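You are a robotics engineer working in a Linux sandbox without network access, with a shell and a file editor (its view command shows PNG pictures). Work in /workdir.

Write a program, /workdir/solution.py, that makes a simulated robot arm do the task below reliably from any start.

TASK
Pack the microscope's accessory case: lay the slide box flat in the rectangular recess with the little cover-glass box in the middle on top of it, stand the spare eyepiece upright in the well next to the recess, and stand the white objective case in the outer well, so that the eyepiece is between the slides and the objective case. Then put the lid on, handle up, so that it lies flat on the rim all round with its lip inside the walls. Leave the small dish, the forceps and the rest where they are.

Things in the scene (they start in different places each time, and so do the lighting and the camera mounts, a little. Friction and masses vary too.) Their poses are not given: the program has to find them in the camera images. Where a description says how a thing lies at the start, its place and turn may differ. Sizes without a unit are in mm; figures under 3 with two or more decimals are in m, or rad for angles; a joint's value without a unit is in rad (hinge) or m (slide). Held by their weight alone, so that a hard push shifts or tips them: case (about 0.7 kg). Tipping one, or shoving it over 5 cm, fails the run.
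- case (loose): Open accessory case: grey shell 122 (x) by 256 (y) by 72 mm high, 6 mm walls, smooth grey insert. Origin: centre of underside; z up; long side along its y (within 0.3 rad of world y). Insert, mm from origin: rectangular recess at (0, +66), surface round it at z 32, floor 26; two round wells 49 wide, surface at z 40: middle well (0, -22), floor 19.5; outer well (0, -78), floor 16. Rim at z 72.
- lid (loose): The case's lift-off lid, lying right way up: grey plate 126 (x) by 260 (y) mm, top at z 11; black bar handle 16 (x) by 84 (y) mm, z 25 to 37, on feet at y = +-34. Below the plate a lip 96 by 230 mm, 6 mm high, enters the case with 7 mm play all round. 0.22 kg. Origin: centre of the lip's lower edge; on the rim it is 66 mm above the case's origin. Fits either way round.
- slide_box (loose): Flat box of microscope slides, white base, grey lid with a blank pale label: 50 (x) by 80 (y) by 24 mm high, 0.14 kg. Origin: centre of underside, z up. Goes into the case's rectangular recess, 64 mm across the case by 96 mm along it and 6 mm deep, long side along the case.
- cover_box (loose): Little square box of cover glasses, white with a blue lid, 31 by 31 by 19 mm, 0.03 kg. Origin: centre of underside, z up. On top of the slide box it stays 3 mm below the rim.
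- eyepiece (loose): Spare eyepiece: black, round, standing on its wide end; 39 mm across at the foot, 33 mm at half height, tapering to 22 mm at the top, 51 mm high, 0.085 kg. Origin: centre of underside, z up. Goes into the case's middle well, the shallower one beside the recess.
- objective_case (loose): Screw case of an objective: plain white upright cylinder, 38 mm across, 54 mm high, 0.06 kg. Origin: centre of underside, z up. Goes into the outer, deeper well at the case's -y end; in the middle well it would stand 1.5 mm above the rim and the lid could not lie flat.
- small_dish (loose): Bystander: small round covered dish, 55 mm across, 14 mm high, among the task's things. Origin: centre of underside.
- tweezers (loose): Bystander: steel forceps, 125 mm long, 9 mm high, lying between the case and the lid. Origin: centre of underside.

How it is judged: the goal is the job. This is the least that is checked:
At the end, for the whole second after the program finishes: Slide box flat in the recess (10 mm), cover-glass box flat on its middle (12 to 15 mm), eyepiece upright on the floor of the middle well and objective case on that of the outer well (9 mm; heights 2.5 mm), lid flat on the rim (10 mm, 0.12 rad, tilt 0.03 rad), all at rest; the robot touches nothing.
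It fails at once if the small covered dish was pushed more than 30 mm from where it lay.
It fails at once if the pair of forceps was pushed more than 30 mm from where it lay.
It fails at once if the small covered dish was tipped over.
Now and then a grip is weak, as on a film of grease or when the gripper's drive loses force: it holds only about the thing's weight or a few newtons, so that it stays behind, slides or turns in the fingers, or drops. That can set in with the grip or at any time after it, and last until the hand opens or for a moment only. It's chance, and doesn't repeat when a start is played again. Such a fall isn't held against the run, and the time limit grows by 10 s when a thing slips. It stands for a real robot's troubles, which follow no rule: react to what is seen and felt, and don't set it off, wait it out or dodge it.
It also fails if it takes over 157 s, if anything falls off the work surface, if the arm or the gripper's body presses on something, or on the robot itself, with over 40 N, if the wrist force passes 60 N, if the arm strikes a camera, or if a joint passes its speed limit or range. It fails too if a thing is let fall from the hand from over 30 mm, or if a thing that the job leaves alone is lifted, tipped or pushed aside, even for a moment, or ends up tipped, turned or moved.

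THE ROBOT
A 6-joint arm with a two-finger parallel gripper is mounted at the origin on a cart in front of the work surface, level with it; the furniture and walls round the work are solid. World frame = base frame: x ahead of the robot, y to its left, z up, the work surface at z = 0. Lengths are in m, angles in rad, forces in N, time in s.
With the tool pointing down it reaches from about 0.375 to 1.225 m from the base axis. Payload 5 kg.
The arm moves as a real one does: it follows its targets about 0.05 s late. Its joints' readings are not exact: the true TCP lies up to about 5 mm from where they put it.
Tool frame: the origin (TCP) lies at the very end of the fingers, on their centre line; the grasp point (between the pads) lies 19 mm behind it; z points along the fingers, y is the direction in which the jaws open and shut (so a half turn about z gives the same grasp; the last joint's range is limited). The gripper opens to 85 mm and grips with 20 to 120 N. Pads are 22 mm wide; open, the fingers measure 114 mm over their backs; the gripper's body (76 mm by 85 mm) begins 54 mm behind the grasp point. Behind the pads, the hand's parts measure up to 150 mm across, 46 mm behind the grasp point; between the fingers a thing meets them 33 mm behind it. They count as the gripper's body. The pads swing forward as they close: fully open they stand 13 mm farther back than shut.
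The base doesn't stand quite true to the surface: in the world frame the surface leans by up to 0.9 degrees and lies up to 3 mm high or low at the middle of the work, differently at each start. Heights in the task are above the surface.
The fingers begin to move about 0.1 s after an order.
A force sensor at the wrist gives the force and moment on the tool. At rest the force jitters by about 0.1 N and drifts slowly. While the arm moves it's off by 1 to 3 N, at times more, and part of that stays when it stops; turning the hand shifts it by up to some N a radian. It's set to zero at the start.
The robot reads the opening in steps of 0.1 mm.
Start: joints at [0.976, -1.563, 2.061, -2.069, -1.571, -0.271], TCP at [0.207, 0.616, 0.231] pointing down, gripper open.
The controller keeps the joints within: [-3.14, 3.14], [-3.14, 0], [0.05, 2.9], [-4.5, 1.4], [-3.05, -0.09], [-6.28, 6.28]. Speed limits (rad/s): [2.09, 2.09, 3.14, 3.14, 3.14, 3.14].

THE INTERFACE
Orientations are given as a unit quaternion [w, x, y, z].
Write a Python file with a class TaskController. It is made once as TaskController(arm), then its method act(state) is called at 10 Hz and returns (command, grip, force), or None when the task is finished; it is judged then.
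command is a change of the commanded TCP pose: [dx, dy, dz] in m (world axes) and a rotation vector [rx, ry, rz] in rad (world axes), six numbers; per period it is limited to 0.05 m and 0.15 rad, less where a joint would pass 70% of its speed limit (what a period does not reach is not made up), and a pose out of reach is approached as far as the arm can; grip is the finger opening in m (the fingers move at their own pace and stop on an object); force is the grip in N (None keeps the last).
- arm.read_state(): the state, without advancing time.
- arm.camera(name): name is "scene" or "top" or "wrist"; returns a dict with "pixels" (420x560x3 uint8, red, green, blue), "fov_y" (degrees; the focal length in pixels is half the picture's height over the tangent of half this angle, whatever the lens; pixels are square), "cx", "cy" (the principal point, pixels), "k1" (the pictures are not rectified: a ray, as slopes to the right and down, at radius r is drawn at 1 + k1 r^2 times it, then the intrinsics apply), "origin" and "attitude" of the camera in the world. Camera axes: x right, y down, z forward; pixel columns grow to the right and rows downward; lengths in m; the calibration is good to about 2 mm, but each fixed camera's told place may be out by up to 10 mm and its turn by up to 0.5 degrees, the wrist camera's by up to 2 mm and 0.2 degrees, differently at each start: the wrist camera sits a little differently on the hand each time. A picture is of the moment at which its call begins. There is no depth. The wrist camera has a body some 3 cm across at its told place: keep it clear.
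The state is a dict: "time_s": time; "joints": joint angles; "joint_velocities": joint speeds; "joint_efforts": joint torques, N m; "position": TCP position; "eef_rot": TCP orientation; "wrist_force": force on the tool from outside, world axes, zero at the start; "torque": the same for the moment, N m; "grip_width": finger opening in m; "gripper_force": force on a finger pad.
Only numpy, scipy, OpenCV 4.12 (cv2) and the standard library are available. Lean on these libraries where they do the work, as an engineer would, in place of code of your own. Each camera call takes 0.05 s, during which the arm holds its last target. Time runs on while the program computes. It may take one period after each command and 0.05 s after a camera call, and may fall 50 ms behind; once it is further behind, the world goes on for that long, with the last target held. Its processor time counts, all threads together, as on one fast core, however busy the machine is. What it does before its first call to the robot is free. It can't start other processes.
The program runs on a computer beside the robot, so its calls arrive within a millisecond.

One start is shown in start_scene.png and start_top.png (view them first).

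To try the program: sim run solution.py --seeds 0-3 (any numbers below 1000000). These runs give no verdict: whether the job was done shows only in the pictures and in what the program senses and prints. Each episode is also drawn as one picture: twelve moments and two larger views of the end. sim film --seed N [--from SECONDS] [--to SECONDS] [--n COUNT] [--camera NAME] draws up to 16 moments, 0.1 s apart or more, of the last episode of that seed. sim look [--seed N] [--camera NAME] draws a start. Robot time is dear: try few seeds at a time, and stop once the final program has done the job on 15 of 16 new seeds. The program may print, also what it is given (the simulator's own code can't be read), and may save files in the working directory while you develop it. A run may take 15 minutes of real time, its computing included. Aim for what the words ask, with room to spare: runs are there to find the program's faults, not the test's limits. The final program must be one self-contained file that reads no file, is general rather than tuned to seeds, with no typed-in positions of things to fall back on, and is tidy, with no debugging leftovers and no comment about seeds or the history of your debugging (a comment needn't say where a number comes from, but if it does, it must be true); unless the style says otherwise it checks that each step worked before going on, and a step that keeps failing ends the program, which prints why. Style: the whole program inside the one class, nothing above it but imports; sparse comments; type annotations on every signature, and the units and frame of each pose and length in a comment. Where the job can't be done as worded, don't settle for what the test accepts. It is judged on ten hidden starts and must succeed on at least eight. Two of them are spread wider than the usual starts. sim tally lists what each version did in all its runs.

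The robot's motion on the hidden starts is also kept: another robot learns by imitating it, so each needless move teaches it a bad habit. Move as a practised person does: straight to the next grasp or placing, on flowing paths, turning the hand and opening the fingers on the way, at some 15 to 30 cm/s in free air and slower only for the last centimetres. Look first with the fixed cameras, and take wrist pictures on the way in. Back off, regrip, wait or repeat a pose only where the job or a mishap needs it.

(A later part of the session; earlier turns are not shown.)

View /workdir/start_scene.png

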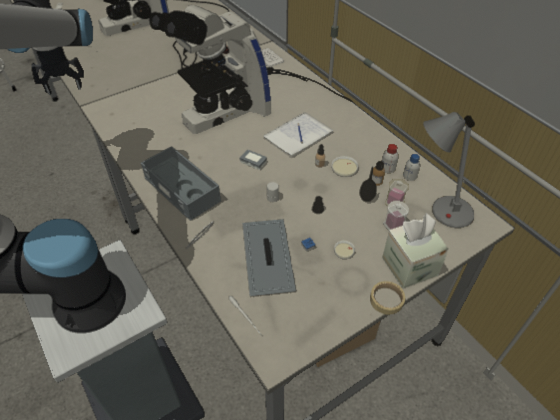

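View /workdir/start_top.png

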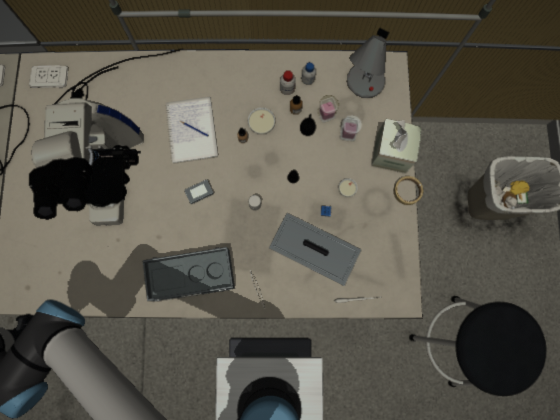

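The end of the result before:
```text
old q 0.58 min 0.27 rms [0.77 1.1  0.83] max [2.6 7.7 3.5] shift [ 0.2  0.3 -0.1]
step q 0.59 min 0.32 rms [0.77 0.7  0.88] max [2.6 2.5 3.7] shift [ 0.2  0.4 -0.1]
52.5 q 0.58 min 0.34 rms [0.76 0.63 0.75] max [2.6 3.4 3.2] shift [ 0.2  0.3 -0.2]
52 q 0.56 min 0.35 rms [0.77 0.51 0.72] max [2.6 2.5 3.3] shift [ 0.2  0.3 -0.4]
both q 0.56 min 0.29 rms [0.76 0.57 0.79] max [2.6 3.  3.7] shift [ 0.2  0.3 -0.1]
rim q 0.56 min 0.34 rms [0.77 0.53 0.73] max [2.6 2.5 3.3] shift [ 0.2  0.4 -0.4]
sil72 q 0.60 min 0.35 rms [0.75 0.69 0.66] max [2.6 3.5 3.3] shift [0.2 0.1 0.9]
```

```bash
cd /workdir && python3 - <<'E'
from ed import *
rep('''        "case": [((110, 114), 32, 32, (0, 65)), ((110, 130), 40, 40, (0, -57)), ((64, 96), 32, 32, (0, 66)),
                 ((49,), 40, 40, (0, -22)), ((49,), 40, 40, (0, -78))],''','''        "case": [((110, 111.5), 32, 32, (0, 66.25)), ((110, 132.5), 40, 40, (0, -55.75)),
                 ((66, 98), 32, 32, (0, 66)), ((52,), 40, 40, (0, -22)), ((52,), 40, 40, (0, -78))],''')
rep('''    MARKS = {''','''    MARKS = {  # edges within the silhouette; the recess and the wells are taken with their chamfers''')
save()
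E
awk 'length>120{print FILENAME":"NR": "$0}' solution.py; python3 -m pyflakes solution.py 2>&1 | head
```

```text
solution.py:67:     RESTS = {"slide box": [(np.pi, 0, 0), (np.pi / 2, 0, 0), (0, np.pi / 2, 0)], "cover box": [(np.pi, 0, 0), (np.pi / 2, 0, 0)],
solution.py:95:         self.bench = np.stack(np.meshgrid(np.arange(0.24, 0.86, 0.003), np.arange(-0.54, 0.52, 0.003), [0]), -1)[:, :, 0]
solution.py:247:                 price += sum(self.crowding(np.r_[stance[:4], slant], self.gripped + 0.012, near) for slant in {pitch, *later})
solution.py:272:         stance = np.r_[np.clip(place[:2] + (0, 0.03), (0.38, -0.42), (0.76, 0.3)), self.ground(place) + 0.2, self.packing_yaw(), 0]
solution.py:353:                 for turn in np.arange(-np.pi, np.pi, np.pi / 12) if self.breadth(name, self.packing_yaw() + turn) < 0.076
solution.py:428:         if np.linalg.norm(goal[:2] - start[:2]) < 0.015 and np.all(abs(goal[3:] - start[3:]) < 0.3) and start[2] > goal[2] + 0.04:
solution.py:458:         second = min(int(np.argmax((offset < 0.004) & sinking & (stances[:, 2] < height - 0.012))) + 1, len(stances) - 1)
solution.py:477:             for stance in self.timed(np.linspace(self.stance, np.r_[self.stance[:2], height, self.stance[3:]], 30), exit_speed):
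solution.py:552:                 pose = self.search(name, pose, top, (0.007, 0.007), np.arange(0, 1.5, 0.15) if name == "cover box" else (-0.06, 0, 0.06))
solution.py:604:                 pose = self.search(name, pose, view, (reach, reach), (0, -0.12, 0.12) if name == "cover box" or strayed else (0,))
solution.py:677:     def try_rest(self, name: str, view: SimpleNamespace, place: np.ndarray, rest: Sequence[float]) -> tuple[np.ndarray, float]:
solution.py:694:         if cut_off or len(self.outline(name, pose, view)[0]) < max(30, 0.6 * len(self.outline(name, pose, open_view)[0])):
solution.py:710:         skin = np.log(cv2.remap(view.pixels, self.project(view, wall).astype(np.float32), None, cv2.INTER_LINEAR) + np.float32(8))
solution.py:765:         slopes = [cv2.transform(cv2.Sobel(image, -1, dx, 1 - dx, scale=1 / 8) / level, self.OPPONENTS[:2]) for dx in (1, 0)]
solution.py:866:                turns: Sequence[float] = (0,), axes: np.ndarray = np.eye(3), pivot: np.ndarray | None = None) -> np.ndarray:
solution.py:890:         merit = inner * ((inner >= profile[:, :-2]) & (inner > profile[:, 2:])) * np.exp(-0.5 * (offsets[1:-1] / span) ** 2)
```

```bash
cd /workdir && python3 - <<'E'
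from ed import *
rep('''    Lengths are in m, angles in rad and forces in N unless marked otherwise. A "pose" is a 4x4
    matrix from a thing's frame to the world. A "stance" is the hand's [x, y, z, yaw, pitch] in
    the world; at pitch 0 the fingers point down and yaw is the heading of the tool's x axis.
''','''    Lengths are in m, angles in rad and forces in N, and points and heights are in the world frame,
    unless marked otherwise. A "pose" is a 4x4 matrix from a thing's frame to the world. A "stance"
    is the TCP's [x, y, z, yaw, pitch] in the world; at pitch 0 the fingers point down and yaw is
    the heading of the tool's x axis. Methods that move the arm yield one command a period.
''')
rep('''        stance: np.ndarray
        opening: float
        price: float
''','''        stance: np.ndarray
        opening: float  # m, on the way in
        price: float  # the lower, the better
''')
rep('''    RESTS = {"slide box": [(np.pi, 0, 0), (np.pi / 2, 0, 0), (0, np.pi / 2, 0)], "cover box": [(np.pi, 0, 0), (np.pi / 2, 0, 0)],
''','''    RESTS = {"slide box": [(np.pi, 0, 0), (np.pi / 2, 0, 0), (0, np.pi / 2, 0)],
             "cover box": [(np.pi, 0, 0), (np.pi / 2, 0, 0)],
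''')
rep("    GRIP_FORCE = 20.0\n","    GRIP_FORCE = 20.0  # N\n")
rep("# heights above the bench of a carried thing's underside and of the empty TCP","# m above the bench: a carried thing's underside, and the empty TCP")
rep("# wrist camera in the tool frame","# m, wrist camera in the tool frame")
rep("# the arm's wrist in the tool frame","# m, the arm's wrist in the tool frame")
rep("# world x max, y min, y max of the room between the bench's tall equipment","# m, world x max, y min, y max of the room between the bench's tall equipment")
rep('''        self.bench = np.stack(np.meshgrid(np.arange(0.24, 0.86, 0.003), np.arange(-0.54, 0.52, 0.003), [0]), -1)[:, :, 0]
''','''        x, y = np.meshgrid(np.arange(0.24, 0.86, 0.003), np.arange(-0.54, 0.52, 0.003))
        self.bench = np.dstack([x, y, np.zeros_like(x)])  # a 3 mm grid of world points
''')
rep("self.moved: set[str] = set()\n","self.moved: set[str] = set()  # things no longer where they started\n")
rep('''        self.speed = self.opening = self.gripped = self.narrowest = 0.0
''','''        self.speed = 0.0  # m/s, of the TCP at the end of the last planned move
        self.opening = self.gripped = self.narrowest = 0.0  # m: as ordered, on the thing, and below which it has gone
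''')
rep('''                price += sum(self.crowding(np.r_[stance[:4], slant], self.gripped + 0.012, near) for slant in {pitch, *later})
''','''                price += sum(self.crowding(np.r_[stance[:4], slant], self.gripped + 0.012, near)
                             for slant in {pitch, *later})
''')
rep('''        stance = np.r_[np.clip(place[:2] + (0, 0.03), (0.38, -0.42), (0.76, 0.3)), self.ground(place) + 0.2, self.packing_yaw(), 0]
''','''        spot = np.clip(place[:2] + (0, 0.03), (0.38, -0.42), (self.CLEAR[0], self.CLEAR[2]))
        stance = np.r_[spot, self.ground(place) + 0.2, self.packing_yaw(), 0]
''')
fn('skew_grasps','''
    def skew_grasps(self, name: str) -> list[Grasp]:
        """Grasps from any side, for a thing that has landed where no square one fits."""
        yaws = self.packing_yaw() + np.arange(-np.pi, np.pi, np.pi / 12)
        return [self.middle_grasp(name, yaw, pitch, 9 + abs(pitch), False)
                for yaw in yaws if self.breadth(name, yaw) < 0.076 for pitch in (0, -0.4, 0.4)]
''')
rep('''        if np.linalg.norm(goal[:2] - start[:2]) < 0.015 and np.all(abs(goal[3:] - start[3:]) < 0.3) and start[2] > goal[2] + 0.04:
''','''        lined_up = np.linalg.norm(goal[:2] - start[:2]) < 0.015 and np.all(abs(goal[3:] - start[3:]) < 0.3)
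        if lined_up and start[2] > goal[2] + 0.04:
''')
rep('''        second = min(int(np.argmax((offset < 0.004) & sinking & (stances[:, 2] < height - 0.012))) + 1, len(stances) - 1)
''','''        overhead = (offset < 0.004) & sinking & (stances[:, 2] < height - 0.012)
        second = min(int(overhead.argmax()) + 1, len(stances) - 1)
''')
rep('''            for stance in self.timed(np.linspace(self.stance, np.r_[self.stance[:2], height, self.stance[3:]], 30), exit_speed):
''','''            path = np.linspace(self.stance, np.r_[self.stance[:2], height, self.stance[3:]], 30)
            for stance in self.timed(path, exit_speed):
''')
rep('''load: str | None = None) -> Iterator[np.ndarray]:
        if height''','''load: str | None = None) -> Iterator[np.ndarray]:
        """Lifts the TCP straight up to a world height, where it still moves at exit_speed (m/s)."""
        if height''')
rep('''                pose = self.search(name, pose, top, (0.007, 0.007), np.arange(0, 1.5, 0.15) if name == "cover box" else (-0.06, 0, 0.06))
''','''                finer = np.arange(0, 1.5, 0.15) if name == "cover box" else (-0.06, 0, 0.06)
                pose = self.search(name, pose, top, (0.007, 0.007), finer)
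''')
rep('''                pose = self.search(name, pose, view, (reach, reach), (0, -0.12, 0.12) if name == "cover box" or strayed else (0,))
''','''                turns = (0, -0.12, 0.12) if name == "cover box" or strayed else (0,)
                pose = self.search(name, pose, view, (reach, reach), turns)
''')
rep('''place: np.ndarray, rest: Sequence[float]) -> tuple[np.ndarray, float]:''','''place: np.ndarray,
                 rest: Sequence[float]) -> tuple[np.ndarray, float]:''')
rep('''        open_view = SimpleNamespace(**{**vars(view), "blind": np.zeros_like(view.blind)})
''','''        unmasked = SimpleNamespace(**{**vars(view), "blind": np.zeros_like(view.blind)})
        shown, whole = (len(self.outline(name, pose, each)[0]) for each in (view, unmasked))
''')
rep('''len(self.outline(name, pose, view)[0]) < max(30, 0.6 * len(self.outline(name, pose, open_view)[0])):''','''shown < max(30, 0.6 * whole):''')
rep('''        skin = np.log(cv2.remap(view.pixels, self.project(view, wall).astype(np.float32), None, cv2.INTER_LINEAR) + np.float32(8))
''','''        light, tint, _ = cv2.split(self.colours(view, wall))
''')
rep('''cv2.blur(skin[..., 2] - skin[..., 0], (9, 9)).max(0)
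        light = skin.mean(2)
''','''cv2.blur(tint, (9, 9)).max(0)
''')
rep('''        colour = cv2.remap(view.pixels, self.project(view, grid).astype(np.float32), None, cv2.INTER_LINEAR)
        colour = cv2.transform(np.log(colour.astype(np.float32) + 8), self.OPPONENTS)
''','''        colour = self.colours(view, grid)
''')
rep('''    def cues(self,''','''    def colours(self, view: SimpleNamespace, grid: np.ndarray) -> np.ndarray:
        """Logarithmic brightness, blue tint and green tint at a grid of world points."""
        rgb = cv2.remap(view.pixels, self.project(view, grid).astype(np.float32), None, cv2.INTER_LINEAR)
        return cv2.transform(np.log(rgb.astype(np.float32) + 8), self.OPPONENTS)

    def cues(self,''')
rep('''        slopes = [cv2.transform(cv2.Sobel(image, -1, dx, 1 - dx, scale=1 / 8) / level, self.OPPONENTS[:2]) for dx in (1, 0)]
''','''        slopes = [cv2.transform(cv2.Sobel(image, -1, dx, 1 - dx, scale=1 / 8) / level, self.OPPONENTS[:2])
                  for dx in (1, 0)]
''')
rep('''axes: np.ndarray = np.eye(3), pivot: np.ndarray | None = None) -> np.ndarray:''','''axes: np.ndarray = np.eye(3),
               pivot: np.ndarray | None = None) -> np.ndarray:''')
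rep('''        merit = inner * ((inner >= profile[:, :-2]) & (inner > profile[:, 2:])) * np.exp(-0.5 * (offsets[1:-1] / span) ** 2)
''','''        crest = (inner >= profile[:, :-2]) & (inner > profile[:, 2:])
        merit = inner * crest * np.exp(-0.5 * (offsets[1:-1] / span) ** 2)
''')
rep('''        self.hide(view, view.hand, self.hand_boxes(state["grip_width"])[:-2])
        self.hide(view, view.hand, [self.prism((38, 130), -90, -82), self.prism((38, 24), -85, -64, (0, 33))])
''','''        self.cover(view, view.blind, view.hand, self.finger_boxes(state["grip_width"]) + self.palm)
''')
rep('''self.hide(view, self.poses[name], [self.bulk[name]])''','''self.cover(view, view.blind, self.poses[name], [self.bulk[name]])''')
fn('hide','')
rep('''parts: list[np.ndarray]) -> None:
        for part in parts:''','''parts: list[np.ndarray]) -> None:
        """Marks in a picture-sized mask where the parts, given in the pose's frame, are seen."""
        for part in parts:''')
fn('hand_boxes','''
    def finger_boxes(self, opening: float) -> list[np.ndarray]:
        """Corners in the tool frame of the pads, knuckles and links."""
        half, tip = self.pad_tip(opening)
        finger = [((22, 14), tip - 40, tip, half + 7), ((26, 26), tip - 58, tip - 40, half + 19),
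                  ((34, 24), -105, tip - 55, half / 2 + 34)]
        return [self.prism(size, low, high, (0, side * y)) for size, low, high, y in finger for side in (-1, 1)]
''')
rep("for box in self.hand_boxes(opening):","for box in self.finger_boxes(opening) + self.body:")
rep('''        x, y = np.meshgrid(np.arange(0.24''','''        # Tool frame: the gripper's body with the camera, and what the camera sees of the body.
        self.body = [self.prism((76, 85), -170, -73), self.prism((36, 36), -18, 18) + self.CAMERA]
        self.palm = [self.prism((38, 130), -90, -82), self.prism((38, 24), -85, -64, (0, 33))]
        x, y = np.meshgrid(np.arange(0.24''')
rep('''    def pack(self, name: str, lost: bool = False) -> Iterator[np.ndarray]:
''','''    def pack(self, name: str, lost: bool = False) -> Iterator[np.ndarray]:
        """Brings a thing to its seat; a lost one is looked for first, and a fallen one stood up on the bench."""
''')
rep('''    def deliver(self, name: str) -> Iterator[np.ndarray]:
''','''    def deliver(self, name: str) -> Iterator[np.ndarray]:
        """Carries the held thing to its seat, lets go on contact and checks it on the way out."""
''')
rep('''margin: float = 0.0) -> bool:
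''','''margin: float = 0.0) -> bool:
        """Whether a world point is above the thing's footprint, widened by the margin."""
''')
rep('''    def seat(self, name: str) -> np.ndarray:
''','''    def seat(self, name: str) -> np.ndarray:
        """The pose in which the thing is packed."""
''')
rep('''widest: float) -> Iterator[np.ndarray]:
''','''widest: float) -> Iterator[np.ndarray]:
        """Shuts the fingers, which must stop between the two openings (m) and press firmly."""
''')
rep('''    def expected(self, name: str) -> np.ndarray:
''','''    def expected(self, name: str) -> np.ndarray:
        """The thing's pose, with the top camera's error taken out if the wrist camera has not seen it yet."""
''')
rep('''    def wrist_view(self) -> SimpleNamespace:
''','''    def wrist_view(self) -> SimpleNamespace:
        """A wrist picture with the hand's pose, and with the hand itself masked out."""
''')
rep('''        grid, free = self.bench, self.work_area
''','''        grid, area = self.bench, self.work_area
''')
rep("grid + (0, 0, height), free)","grid + (0, 0, height), area)")
rep("scores *= free &","scores *= area &")
rep("self.cues(top, grid, free)","self.cues(top, grid, area)")
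rep('''            if name != "lid" and not self.track_case(view) and last and not self.case_views:
                print("The case is hard to make out; going by the top camera.")
''','''            if name != "lid":
                self.track_case(view)
''')
rep('''def look(view: SimpleNamespace, last: bool) -> np.ndarray:
            self.inspect_hold''','''def look(view: SimpleNamespace, _: bool) -> np.ndarray:
            self.inspect_hold''')
rep("def track_case(self, view: SimpleNamespace) -> bool:","def track_case(self, view: SimpleNamespace) -> None:")
rep('''< 70:
            return False''','''< 70:
            return''')
rep('''pose, pose[:3, 3].copy()
                return True
        return False

    def blobs''','''pose, pose[:3, 3].copy()
                return

    def blobs''')
save()
E
awk 'length>120{print FILENAME":"NR": "$0}' solution.py; python3 - <<'E'
import ast
t=ast.parse(open('/workdir/solution.py').read())
print([type(n).__name__ for n in t.body])
src=open('/workdir/solution.py').read()
for f in ast.walk(t):
    if isinstance(f,ast.FunctionDef):
        if f.returns is None or any(a.annotation is None and a.arg!='self' for a in f.args.args): print('unannotated',f.name)
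        if src.count(f.name+'(')+src.count(', '+f.name)<2: print('unused?',f.name)
        used={n.id for n in ast.walk(f) if isinstance(n,ast.Name) and isinstance(n.ctx,ast.Load)}
        st={n.id for n in ast.walk(f) if isinstance(n,ast.Name) and isinstance(n.ctx,ast.Store)}|{a.arg for a in f.args.args}
        if st-used-{'_','self'}: print(f.name,st-used)
E
python3 sv.py; sed -n 1,245p solution.py
```

```text
['ImportFrom', 'ImportFrom', 'ImportFrom', 'ImportFrom', 'Import', 'Import', 'ImportFrom', 'ClassDef']
unused? __init__
unused? act
match {'score', 'self'}
dt 0.48419484499999754
from collections import deque
from collections.abc import Callable, Generator, Iterator, Sequence
from types import SimpleNamespace
from typing import Any, NamedTuple

import cv2
import numpy as np
from scipy.spatial.transform import Rotation


class TaskController:
    """Packs the accessory case and puts its lid on.

    Lengths are in m, angles in rad and forces in N, and points and heights are in the world frame,
    unless marked otherwise. A "pose" is a 4x4 matrix from a thing's frame to the world. A "stance"
    is the TCP's [x, y, z, yaw, pitch] in the world; at pitch 0 the fingers point down and yaw is
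    the heading of the tool's x axis. Methods that move the arm yield one command a period.
    """

    class Mishap(Exception):
        """A step did not work out and has to be tried again."""

    class Grasp(NamedTuple):
        """A way to take hold; one that is not square to the thing only serves to move it to free bench."""

        stance: np.ndarray
        opening: float  # m, on the way in
        price: float  # the lower, the better
        square: bool = True

    JOB = ("slide box", "cover box", "eyepiece", "objective case", "lid")
    ROUND = ("eyepiece", "objective case")

    # Prisms in mm, in the thing's frame: (diameter or x, y size), z from, z to, [x, y centre].
    BULK = {"case": ((122, 256), 0, 72), "lid": ((126, 260), 0, 11), "slide box": ((50, 80), 0, 24),
            "cover box": ((31, 31), 0, 19), "eyepiece": ((39,), 0, 51), "objective case": ((38,), 0, 54)}
    SILHOUETTES = {
        "case": [((122, 256), 0, 70)],
        "lid": [((126, 260), 6, 11)],
        "slide box": [((50, 80), 14, 24)],
        "cover box": [((30.6, 30.6), 14, 19)],
        "eyepiece": [((37.4,), 0, 6), ((31.4,), 6, 26.5), ((21.2,), 26.5, 51)],
        "objective case": [((37,), 0, 54)],
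    }
    MARKS = {  # edges within the silhouette; the recess and the wells are taken with their chamfers
        "case": [((110, 111.5), 32, 32, (0, 66.25)), ((110, 132.5), 40, 40, (0, -55.75)),
                 ((66, 98), 32, 32, (0, 66)), ((52,), 40, 40, (0, -22)), ((52,), 40, 40, (0, -78))],
        "lid": [((16, 84), 27, 35)],
        "slide box": [((31, 50), 24, 24)],
        "objective case": [((37,), 54, 54)],
    }
    # Seen from above: height (m), turns to try, least score, and (cue, inner size, outer size in mm, sign).
    LOOKS = {
        "lid": (0.02, np.arange(0, np.pi, np.pi / 24), 0.8, [("grey", (126, 260), (146, 280), 1),
                                                             ("light", (14, 80), (40, 110), -1)]),
        "case": (0.05, np.arange(-0.5, 0.51, 0.1), 0.4, [("grey", (126, 260), (146, 280), 1)]),
        "cover box": (0.019, [0], 0.5, [("blue", (32,), (56,), 1)]),
        "eyepiece": (0.025, [0], 0.7, [("light", (30,), (66,), -1)]),
        "slide box": (0.024, np.arange(0, np.pi, np.pi / 12), 0.7, [("grey", (52, 82), (68, 98), 1),
                                                                    ("light", (28, 48), (48, 78), 1)]),
        "objective case": (0.027, [0], 0.6, [("white", (40,), (76,), 1)]),
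    }
    # The blob that gives a dropped thing away, even inside the case.
    BLOBS = {"lid": ("light", (14, 80), (40, 110), -1), "slide box": ("light", (28, 48), (48, 78), 1),
             "cover box": ("tint", (26,), (56,), 1), "eyepiece": ("light", (28,), (66,), -1),
             "objective case": ("tint", (34,), (76,), -1)}
    # The other ways a thing can come to rest, as rotation vectors from upright.
    RESTS = {"slide box": [(np.pi, 0, 0), (np.pi / 2, 0, 0), (0, np.pi / 2, 0)],
             "cover box": [(np.pi, 0, 0), (np.pi / 2, 0, 0)],
             "eyepiece": [(0, 1.72, 0)], "objective case": [(0, np.pi / 2, 0)], "lid": []}
    # Height of the TCP above the thing's underside, its width there, and the opening on the way in (m).
    GRIPS = {"slide box": (0.0075, 0.050, 0.061), "cover box": (0.006, 0.031, 0.045),
             "eyepiece": (0.031, 0.022, 0.044), "objective case": (0.029, 0.038, 0.052),
             "lid": (0.017, 0.016, 0.040)}
    # Where each thing's origin belongs, in the case's frame (m).
    SEATS = {"slide box": (0, 0.066, 0.026), "cover box": (0, 0.066, 0.050), "eyepiece": (0, -0.022, 0.0195),
             "objective case": (0, -0.078, 0.016), "lid": (0, 0, 0.066)}

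    PERIOD = 0.1  # s
    SPEED, ACCELERATION, TURN_RATE = 0.28, 0.7, 1.45  # m/s, m/s^2, rad/s
    CREEP = 0.007  # m/s, for the last millimetres before contact
    GRIP_FORCE = 20.0  # N
    CARRY, CRUISE = 0.11, 0.135  # m above the bench: a carried thing's underside, and the empty TCP
    CAMERA = np.array([0.079, 0.017, -0.142])  # m, wrist camera in the tool frame
    CLEAR = (0.76, -0.34, 0.30)  # m, world x max, y min, y max of the room between the bench's tall equipment
    WRIST = np.array([0, 0, -0.29])  # m, the arm's wrist in the tool frame
    TAPER = (33 - 22) / 25.5  # of the eyepiece's upper half: width lost per height
    OPPONENTS = np.float32([[1 / 3, 1 / 3, 1 / 3], [-1, 0, 1], [-0.5, 1, -0.5]])  # RGB to light, blue tint, green tint
    TRIES = 8

    def __init__(self, arm: Any) -> None:
        cv2.setNumThreads(1)
        self.arm = arm
        self.bulk = {name: self.prism(*part) for name, part in self.BULK.items()}
        self.solids = {name: [self.prism(*p) for p in parts] for name, parts in self.SILHOUETTES.items()}
        self.marks = {name: [self.prism(*p) for p in parts] for name, parts in self.MARKS.items()}
        # Tool frame: the gripper's body with the camera, and what the camera sees of the body.
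        self.body = [self.prism((76, 85), -170, -73), self.prism((36, 36), -18, 18) + self.CAMERA]
        self.palm = [self.prism((38, 130), -90, -82), self.prism((38, 24), -85, -64, (0, 33))]
        x, y = np.meshgrid(np.arange(0.24, 0.86, 0.003), np.arange(-0.54, 0.52, 0.003))
        self.bench = np.dstack([x, y, np.zeros_like(x)])  # a 3 mm grid of world points
        self.work_area = np.all(abs(self.bench[..., :2] - (0.55, -0.02)) < (0.24, 0.42), axis=-1)
        self.poses: dict[str, np.ndarray] = {}
        self.rough: dict[str, np.ndarray] = {}  # world positions as the top camera saw them
        self.fixes: dict[str, np.ndarray] = {}  # world positions on the bench as the wrist camera saw them
        self.moved: set[str] = set()  # things no longer where they started
        self.case_views: list[SimpleNamespace] = []
        self.blocked: list[np.ndarray] = []  # stances that the hand could not get down to
        self.disturbed = False  # something has fallen into the case
        self.clutter = np.zeros((0, 3))  # world points of whatever else is on the bench
        self.mount = np.zeros(3)  # error of the wrist camera's told place, tool frame
        self.held = np.eye(4)  # the gripped thing in the tool frame
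        self.stance, self.target = np.zeros(5), np.eye(4)  # the hand as last commanded
        self.speed = 0.0  # m/s, of the TCP at the end of the last planned move
        self.opening = self.gripped = self.narrowest = 0.0  # m: as ordered, on the thing, and below which it has gone
        self.state: dict[str, Any] = {}
        self.forces: deque[np.ndarray] = deque(maxlen=8)
        self.steps = self.work()

    def act(self, state: dict[str, Any]) -> tuple[np.ndarray, float, float] | None:
        self.state = state
        self.forces.append(np.array(state["wrist_force"]))
        command = next(self.steps, None)
        return None if command is None else (command, self.opening, self.GRIP_FORCE)

    # ---- the job

    def work(self) -> Iterator[np.ndarray]:
        self.target = self.tool_pose(self.state)
        self.stance = np.r_[self.target[:3, 3], self.heading(self.target), 0]
        self.opening = self.state["grip_width"]
        try:
            self.survey()
            for name in self.JOB:
                if name == "lid" and self.disturbed:
                    for other in self.JOB[1:-1]:
                        yield from self.pack(other, lost=True)
                yield from self.pack(name)
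        except self.Mishap as why:
            print(f"Stopped: {why}")
            return
        print("The case is packed and closed.")

    def pack(self, name: str, lost: bool = False) -> Iterator[np.ndarray]:
        """Brings a thing to its seat; a lost one is looked for first, and a fallen one stood up on the bench."""
        for _ in range(self.TRIES):
            if lost:
                yield from self.find(name)
                if self.in_place(name):
                    return
            lost = True
            try:
                square = yield from self.fetch(name)
                if square and abs(self.upright_pitch()) < 0.45 and abs(self.stance[4]) < 0.5:
                    yield from self.deliver(name)
                    return
                yield from self.put_aside(name, square)
                lost = not square
            except self.Mishap as why:
                print(f"{self.state['time_s']:.1f} s, {name}: {why}")
                self.disturbed |= name != self.JOB[0] and self.over("case", self.poses[name][:3, 3], 0.02)
                yield from self.release()
        yield from self.rise(self.ground(self.stance) + self.CRUISE, 0)
        raise self.Mishap(f"the {name} is not in place after {self.TRIES} tries")

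    def fetch(self, name: str) -> Generator[np.ndarray, None, bool]:
        """Takes hold of a thing; true if the grasp is square to it."""
        self.poses[name] = self.expected(name)
        grasp = self.choose_grasp(name)
        goal, self.opening = grasp.stance.copy(), grasp.opening
        hand_on_thing = np.linalg.inv(self.poses[name]) @ self.hand_pose(goal)
        felt = 0.02 * (self.fallen(name) or not grasp.square)  # the last part of the way in is felt out slowly
        near = self.obstacles(name, 0.13)
        while felt < 0.07 and self.crowding(goal + (0, 0, felt, 0, 0), grasp.opening, near) > 10:
            felt += 0.012
        views: list[SimpleNamespace] = []

        def look(view: SimpleNamespace, last: bool) -> np.ndarray:
            if not self.locate(name, view, views) and last:
                raise self.Mishap("it is not where it was expected")
            goal[:] = self.stance_of(self.poses[name] @ hand_on_thing, goal[3])
            goal[2] = max(goal[2], self.floor(goal[:3]) + 0.001 + 0.011 * abs(goal[4]))
            return goal + (0, 0, felt, 0, 0)

        bumped = yield from self.travel(goal + (0, 0, felt, 0, 0), self.ground(goal) + self.CRUISE, look)
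        while not bumped and self.stance[2] > goal[2] + 0.001:
            yield self.step(self.stance - (0, 0, 0.0012, 0, 0))
            bumped = self.pushed() > 4
        if bumped:
            yield self.halt(0.002)
            if self.stance[2] > goal[2] + 0.01:
                self.blocked.append(goal)
                raise self.Mishap("the fingers met something on the way down")
        self.moved.add(name)
        width = self.breadth(name, goal[3]) if self.fallen(name) else self.GRIPS[name][1]
        if name == "eyepiece" or not grasp.square:
            yield from self.grip(0.017, grasp.opening - 0.002)
        else:
            yield from self.grip(width - 0.005, width + 0.004)
        hand = self.tool_pose(self.state)
        self.held = np.linalg.inv(hand) @ self.poses[name]
        self.held[1, 3] -= self.apply(self.held, self.bulk[name].mean(0))[1]  # the jaws centre it
        if not np.allclose(hand[:3, :3], self.target[:3, :3], atol=0.02):  # the controller cut a command short
            self.target = hand
        return grasp.square

    def deliver(self, name: str) -> Iterator[np.ndarray]:
        """Carries the held thing to its seat, lets go on contact and checks it on the way out."""
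        self.poses["case"] = self.expected("case")
        above = np.array([0, 0, 0.002, 0, 0])

        def look(view: SimpleNamespace, _: bool) -> np.ndarray:
            self.inspect_hold(name, view)
            if name != "lid":
                self.track_case(view)
            return self.seat_stance(name) + above

        for tries_left in (1, 0):
            height = self.poses["case"][2, 3] + self.CARRY + self.held[2, 3]
            if not (yield from self.travel(self.seat_stance(name) + above, height, look, name)):
                yield from self.touch_down(name, self.seat_stance(name)[2])
            if not tries_left or self.state["position"][2] < self.seat_stance(name)[2] + 0.007:
                break
            yield self.halt()
            self.inspect_hold(name, self.wrist_view())
            if self.stance[2] < self.seat_stance(name)[2] + 0.007:
                break
            print(f"{self.state['time_s']:.1f} s, {name}: it stands too high")
            self.case_views.clear()
            yield from self.rise(height, 0, name)
        yield from self.release()
        last = name == self.JOB[-1]
        yield from self.rise(self.poses["case"][2, 3] + (0.15 if last else 0.09), 0 if last else 0.13)
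        self.confirm(name, self.wrist_view())

    def put_aside(self, name: str, turn: bool) -> Iterator[np.ndarray]:
        """Sets the held thing on free bench, if wanted and possible a quarter turn nearer to upright."""
        pitch, later = self.stance[4], (-np.pi / 4, np.pi / 4)
        if turn and abs(self.upright_pitch()) < 1.0:
            pitch, later = self.upright_pitch(), ()
        elif turn:
            pitch = -pitch
        obstacles = self.obstacles(name, np.inf)
        options = []
        for spot in np.stack(np.meshgrid(np.arange(0.42, 0.71, 0.03), np.arange(-0.33, 0.22, 0.03)), -1).reshape(-1, 2):
```

```bash
cd /workdir && md5sum solution.py && sim run solution.py --seeds 200-203 | sed 's/(forces smoothed.*limit)//'
```

```text
e9680c7ff2d3aa2c4044f5f38ea37d65  solution.py
seed 200: ran (39.41 s, 0.41 s of it while the program computed)
  peaks : {'wrist_N': 22.68, 'joint_speed': 0.59}
  printed:
    The case is packed and closed.
seed 201: ran (37.33 s, 0.43 s of it while the program computed)
  peaks : {'wrist_N': 17.32, 'joint_speed': 0.58}
  printed:
    The case is packed and closed.
seed 202: ran (44.91 s, 0.41 s of it while the program computed)
  peaks : {'wrist_N': 10.61, 'joint_speed': 0.56}
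  printed:
    The case is packed and closed.
seed 203: ran (42.53 s, 0.42 s of it while the program computed)
  peaks : {'wrist_N': 22.05, 'joint_speed': 0.59}
  printed:
    The case is packed and closed.
seed 200 drawn, picture: /workdir/pics/film_156_200.png
seed 201 drawn, picture: /workdir/pics/film_156_201.png
seed 202 drawn, picture: /workdir/pics/film_156_202.png
seed 203 drawn, picture: /workdir/pics/film_156_203.png
4 run
```

View /workdir/pics/film_156_200.png

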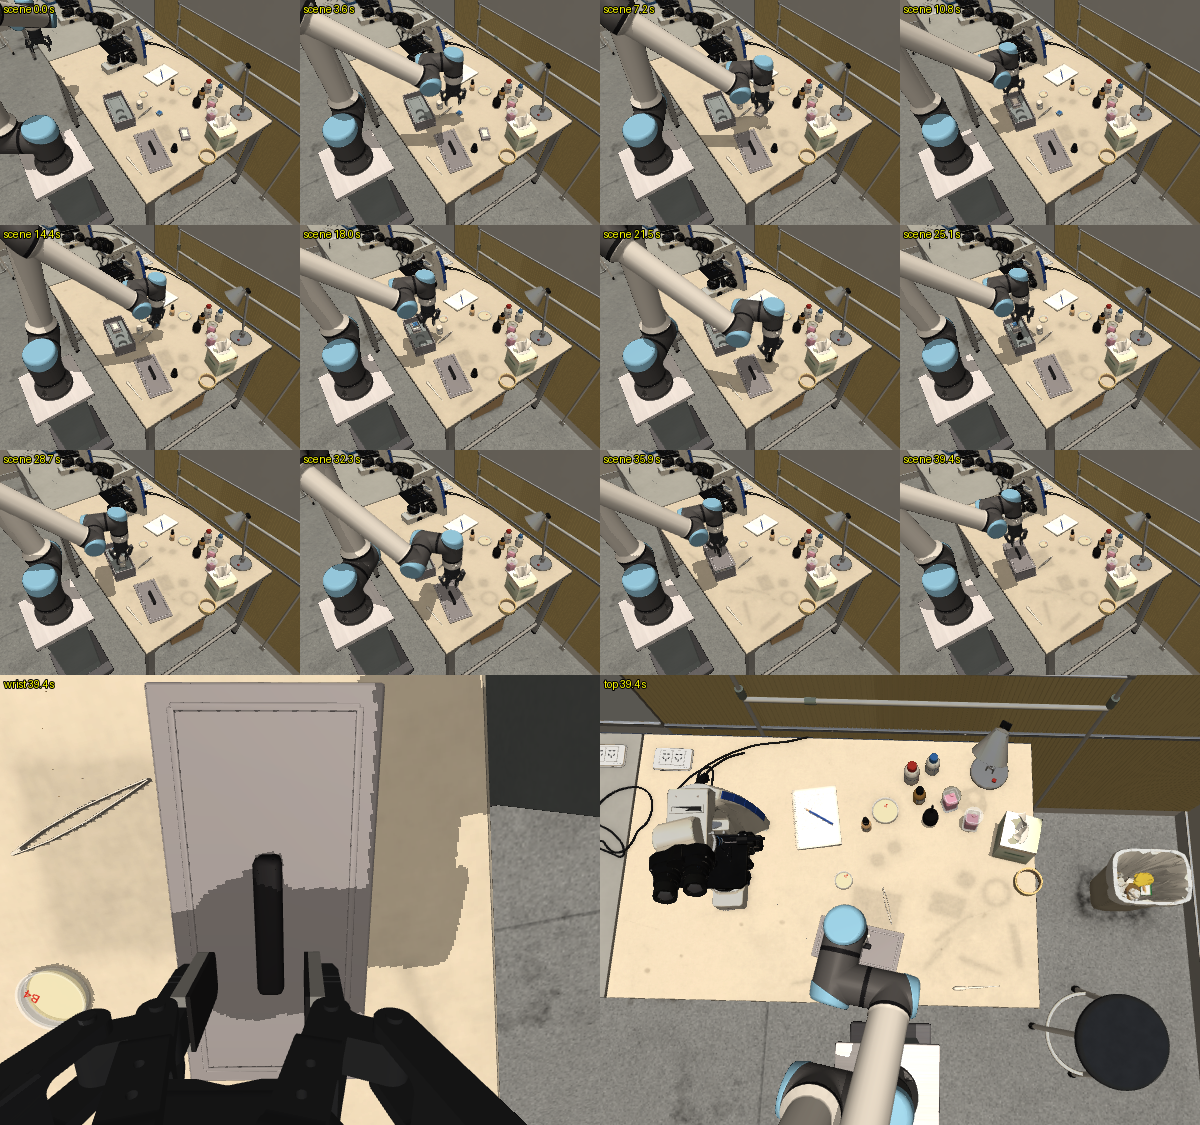

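```bash
cd /workdir && sim run solution.py --seeds 204-207 | sed 's/(forces smoothed.*limit)//' | grep -v drawn; sim film --seed 200 --from 29 --to 33 --n 4 --camera top; python3 -c "
import cv2,glob,os
f=max(glob.glob('pics/part*'),key=os.path.getmtime);print(f,cv2.imread(f).shape)"
```

```text
seed 204: ran (40.63 s, 0.42 s of it while the program computed)
  peaks : {'wrist_N': 15.01, 'joint_speed': 0.62}
  printed:
    The case is packed and closed.
seed 205: ran (41.52 s, 0.42 s of it while the program computed)
  peaks : {'wrist_N': 18.13, 'joint_speed': 0.31}
  printed:
    The case is packed and closed.
seed 206: ran (42.09 s, 0.49 s of it while the program computed)
  peaks : {'wrist_N': 19.85, 'joint_speed': 0.34}
  printed:
    13.2 s, cover box: it slipped out of the fingers
    The case is packed and closed.
seed 207: ran (37.53 s, 0.42 s of it while the program computed)
  peaks : {'wrist_N': 10.64, 'joint_speed': 0.54}
  printed:
    The case is packed and closed.
4 run
picture: /workdir/pics/part_7_200.png
pics/part_7_200.png (900, 1200, 3)
```

```bash
cd /workdir && cat > chk.py <<'E'
import sys,subprocess,cv2,numpy as np
rows=[]
for a in sys.argv[1:]:
    s,T=a.split(':');T=float(T)
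    def film(t0,t1,cam):
        o=subprocess.run(f'sim film --seed {s} --from {t0:.1f} --to {t1:.1f} --n 4 --camera {cam}',shell=True,capture_output=True,text=True).stdout
        im=cv2.imread(o.split()[-1]);return [im[:450,:600],im[:450,600:],im[450:,:600],im[450:,600:]]
    w=film(T-10.5,T-7.8,'wrist');t=film(T-7,T-4,'top');e=film(T-.4,T,'wrist')
    r=[cv2.resize(x,(280,210),interpolation=cv2.INTER_AREA) for x in w+e[3:]]+[cv2.resize(x[140:350,130:450],(280,210)) for x in t[:2]]
    r=np.hstack(r);cv2.putText(r,s,(5,200),0,.8,(0,0,255),2);rows.append(r)
cv2.imwrite('o.png',np.vstack(rows))
E
python3 chk.py 200:39.4 201:37.3 202:44.9 203:42.5 204:40.6 205:41.5 206:42.0 207:37.5
```

View /workdir/o.png

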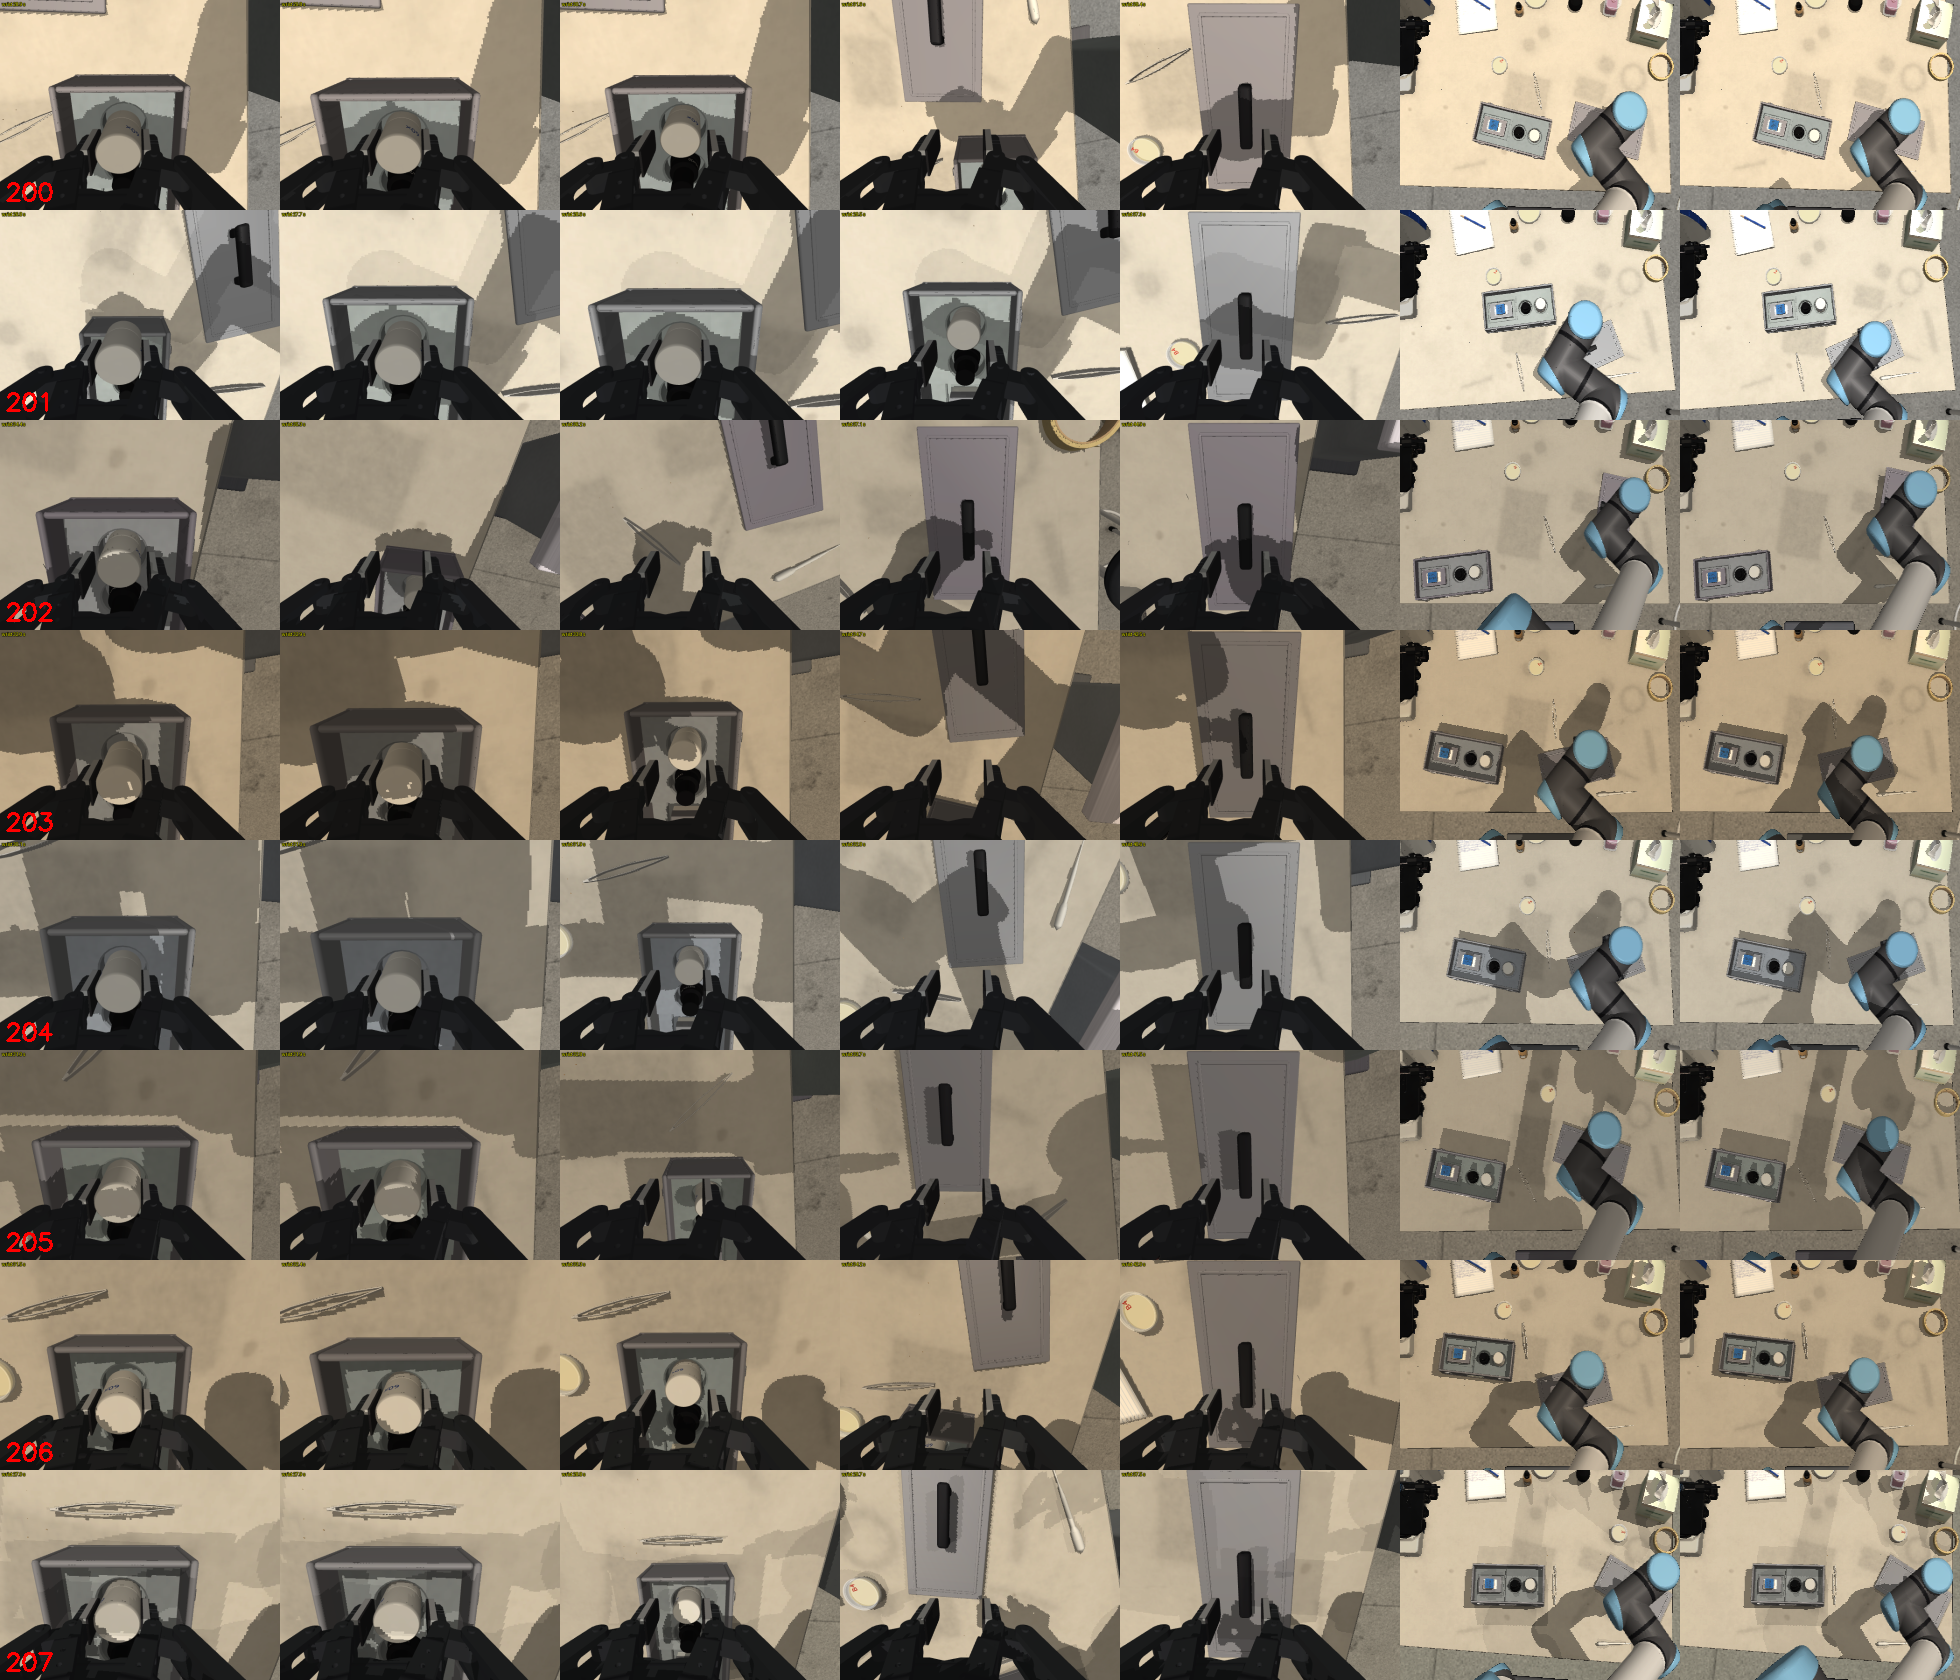

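```bash
cd /workdir && sim run solution.py --seeds 208-211 | sed 's/(forces smoothed.*limit)//' | grep -v drawn
```

```text
seed 208: ran (39.03 s, 0.43 s of it while the program computed)
  peaks : {'wrist_N': 13.67, 'joint_speed': 0.61}
  printed:
    The case is packed and closed.
seed 209: ran (42.73 s, 0.42 s of it while the program computed)
  peaks : {'wrist_N': 15.39, 'joint_speed': 0.59}
  printed:
    The case is packed and closed.
seed 210: ran (37.82 s, 0.42 s of it while the program computed)
  peaks : {'wrist_N': 11.53, 'joint_speed': 0.56}
  printed:
    The case is packed and closed.
seed 211: ran (41.93 s, 0.42 s of it while the program computed)
  peaks : {'wrist_N': 18.95, 'joint_speed': 0.32}
  printed:
    The case is packed and closed.
4 run
```

```bash
cd /workdir && sim run solution.py --seeds 212-215 | sed 's/(forces smoothed.*limit)//' | grep -v drawn | tee log2; python3 chk.py 208:39.0 209:42.7 210:37.8 211:41.9 $(awk '/^seed/{gsub(/[:(]/,"");printf "%s:%.1f ",$2,$4-0.05}' log2); sim tally | tail -4; md5sum solution.py
```

View /workdir/o.png

```text
seed 212: ran (36.81 s, 0.41 s of it while the program computed)
  peaks : {'wrist_N': 17.52, 'joint_speed': 0.44}
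  printed:
    The case is packed and closed.
seed 213: ran (40.65 s, 0.45 s of it while the program computed)
  peaks : {'wrist_N': 21.65, 'joint_speed': 0.52}
  printed:
    The case is packed and closed.
seed 214: ran (44.82 s, 0.52 s of it while the program computed)
  peaks : {'wrist_N': 11.98, 'joint_speed': 0.56}
  printed:
    13.1 s, cover box: it slipped out of the fingers
    23.2 s, eyepiece: it slipped out of the fingers
    The case is packed and closed.
seed 215: ran (42.13 s, 0.43 s of it while the program computed)
  peaks : {'wrist_N': 14.26, 'joint_speed': 0.6}
  printed:
    The case is packed and closed.
4 run
version 14, dev.py: 3 runs, on seeds 10,19,21; peak wrist force 24 N, highest fall 90 mm, largest shift of a thing to be left alone 155 mm
version 15, dev.py: 8 runs, on seeds 100-107; peak wrist force 77 N, highest fall 4 mm, largest shift of a thing to be left alone 0 mm
version 16, dev.py: 4 runs, on seeds 24,71,77,106; peak wrist force 21 N, highest fall 0 mm, largest shift of a thing to be left alone 0 mm
version 17, solution.py as it stands: 16 runs, on seeds 200-215; peak wrist force 23 N, highest fall 0 mm, largest shift of a thing to be left alone 0 mm
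e9680c7ff2d3aa2c4044f5f38ea37d65  solution.py
```

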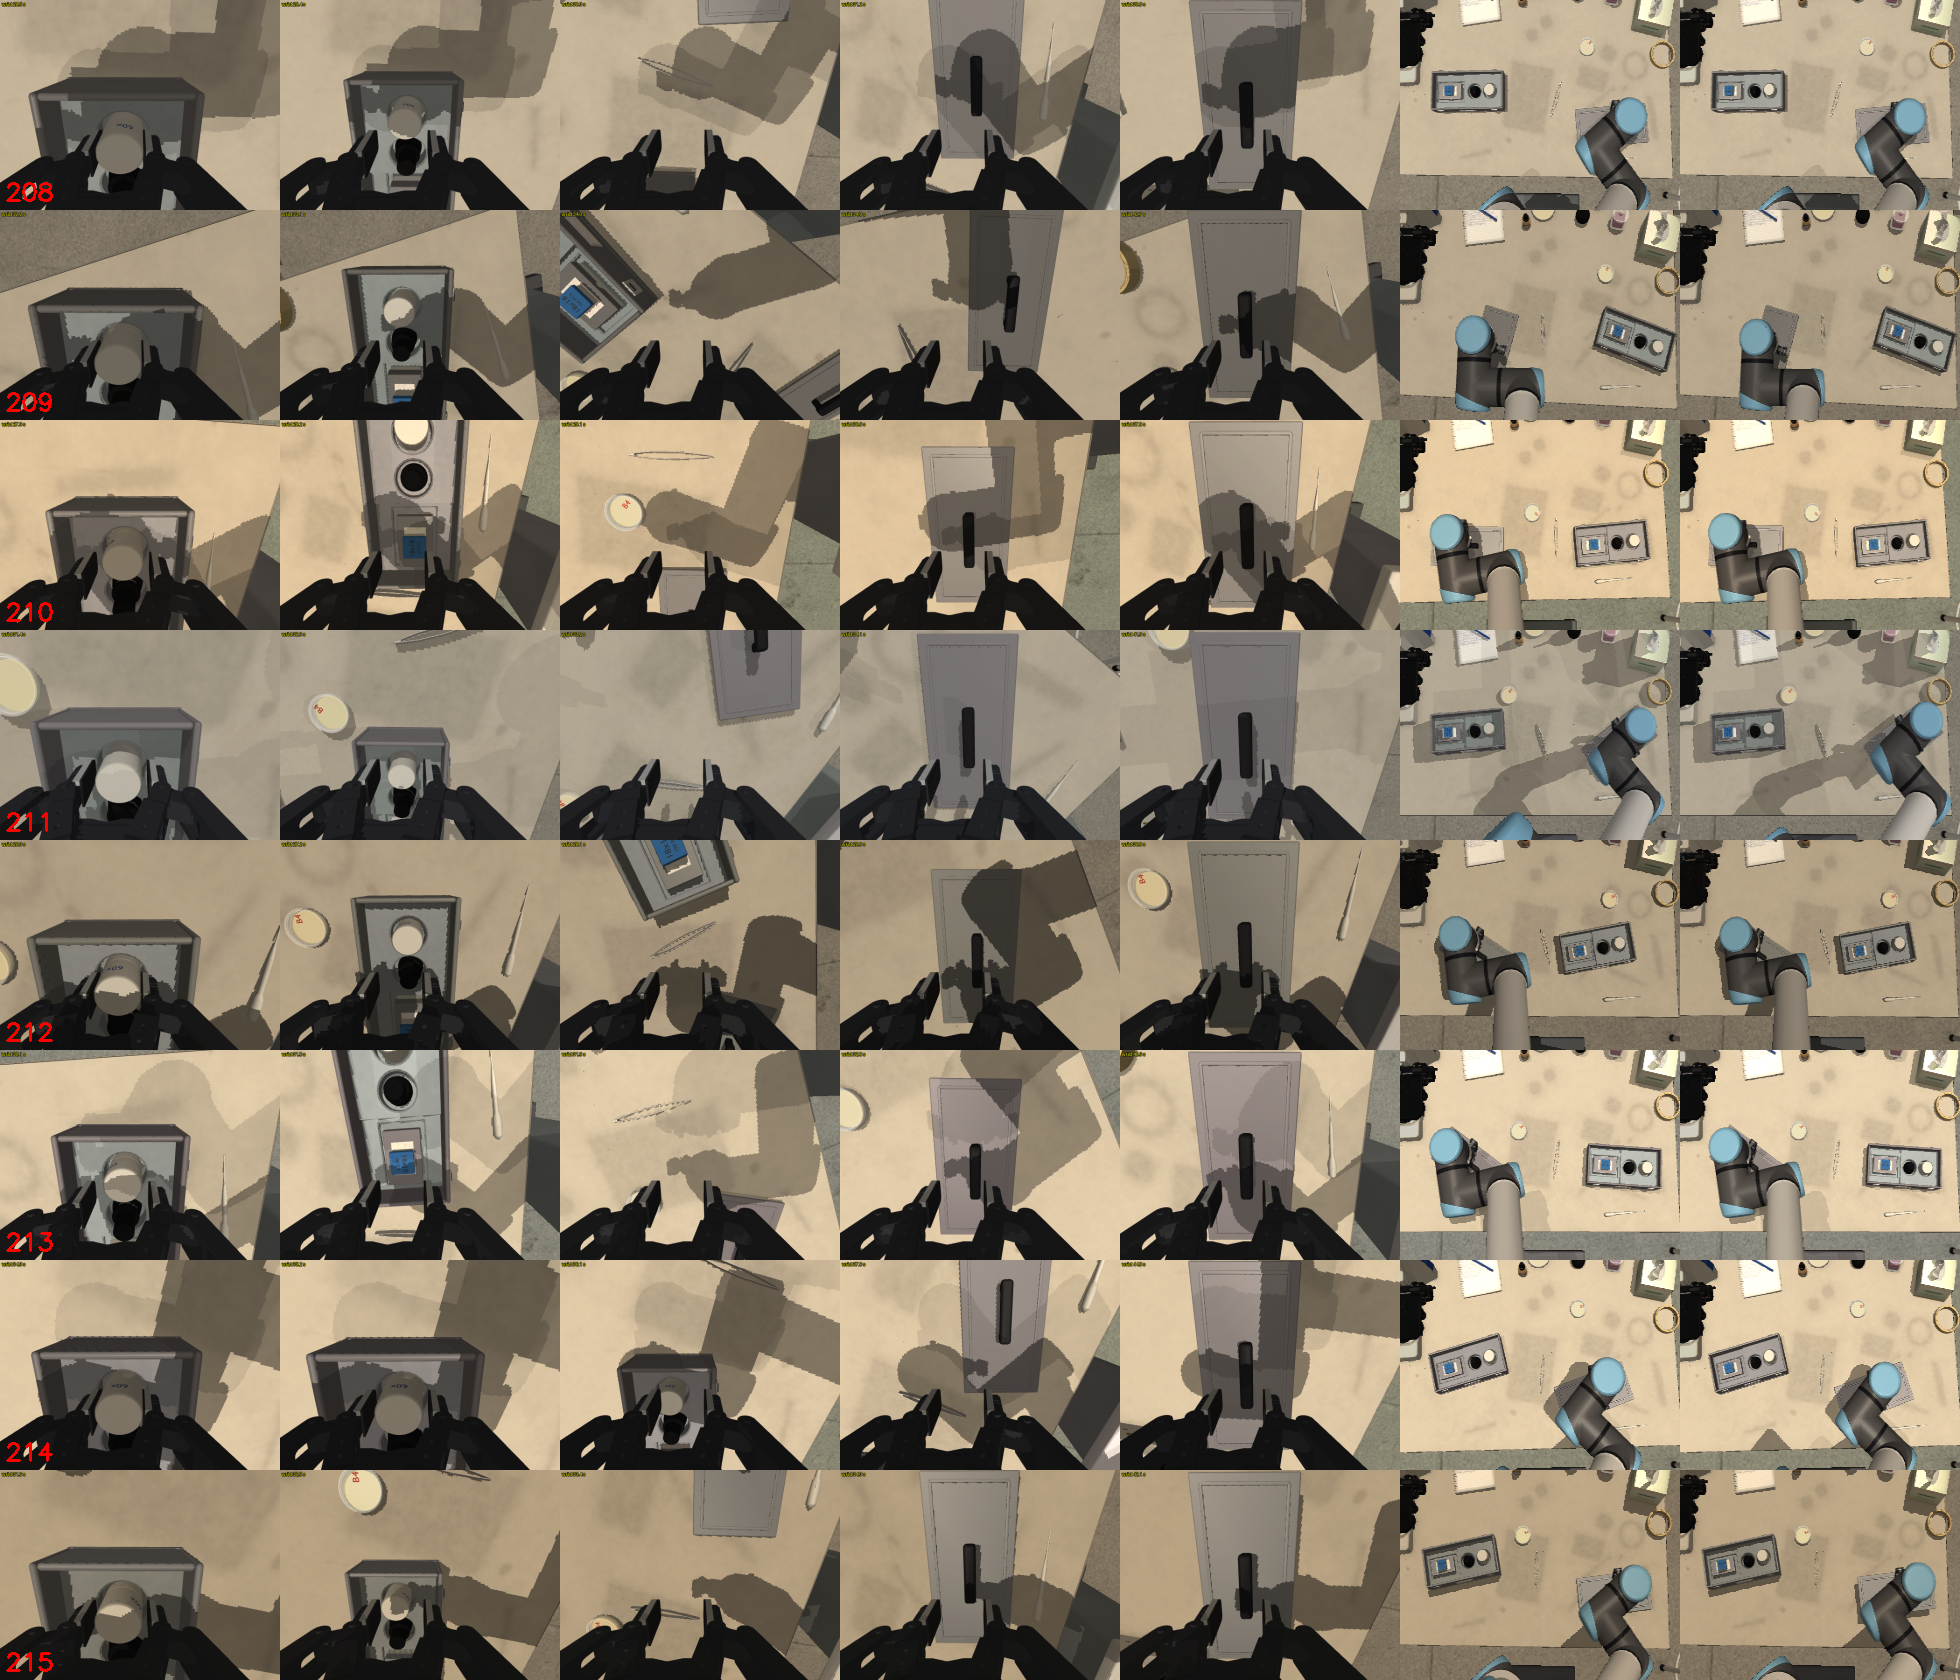

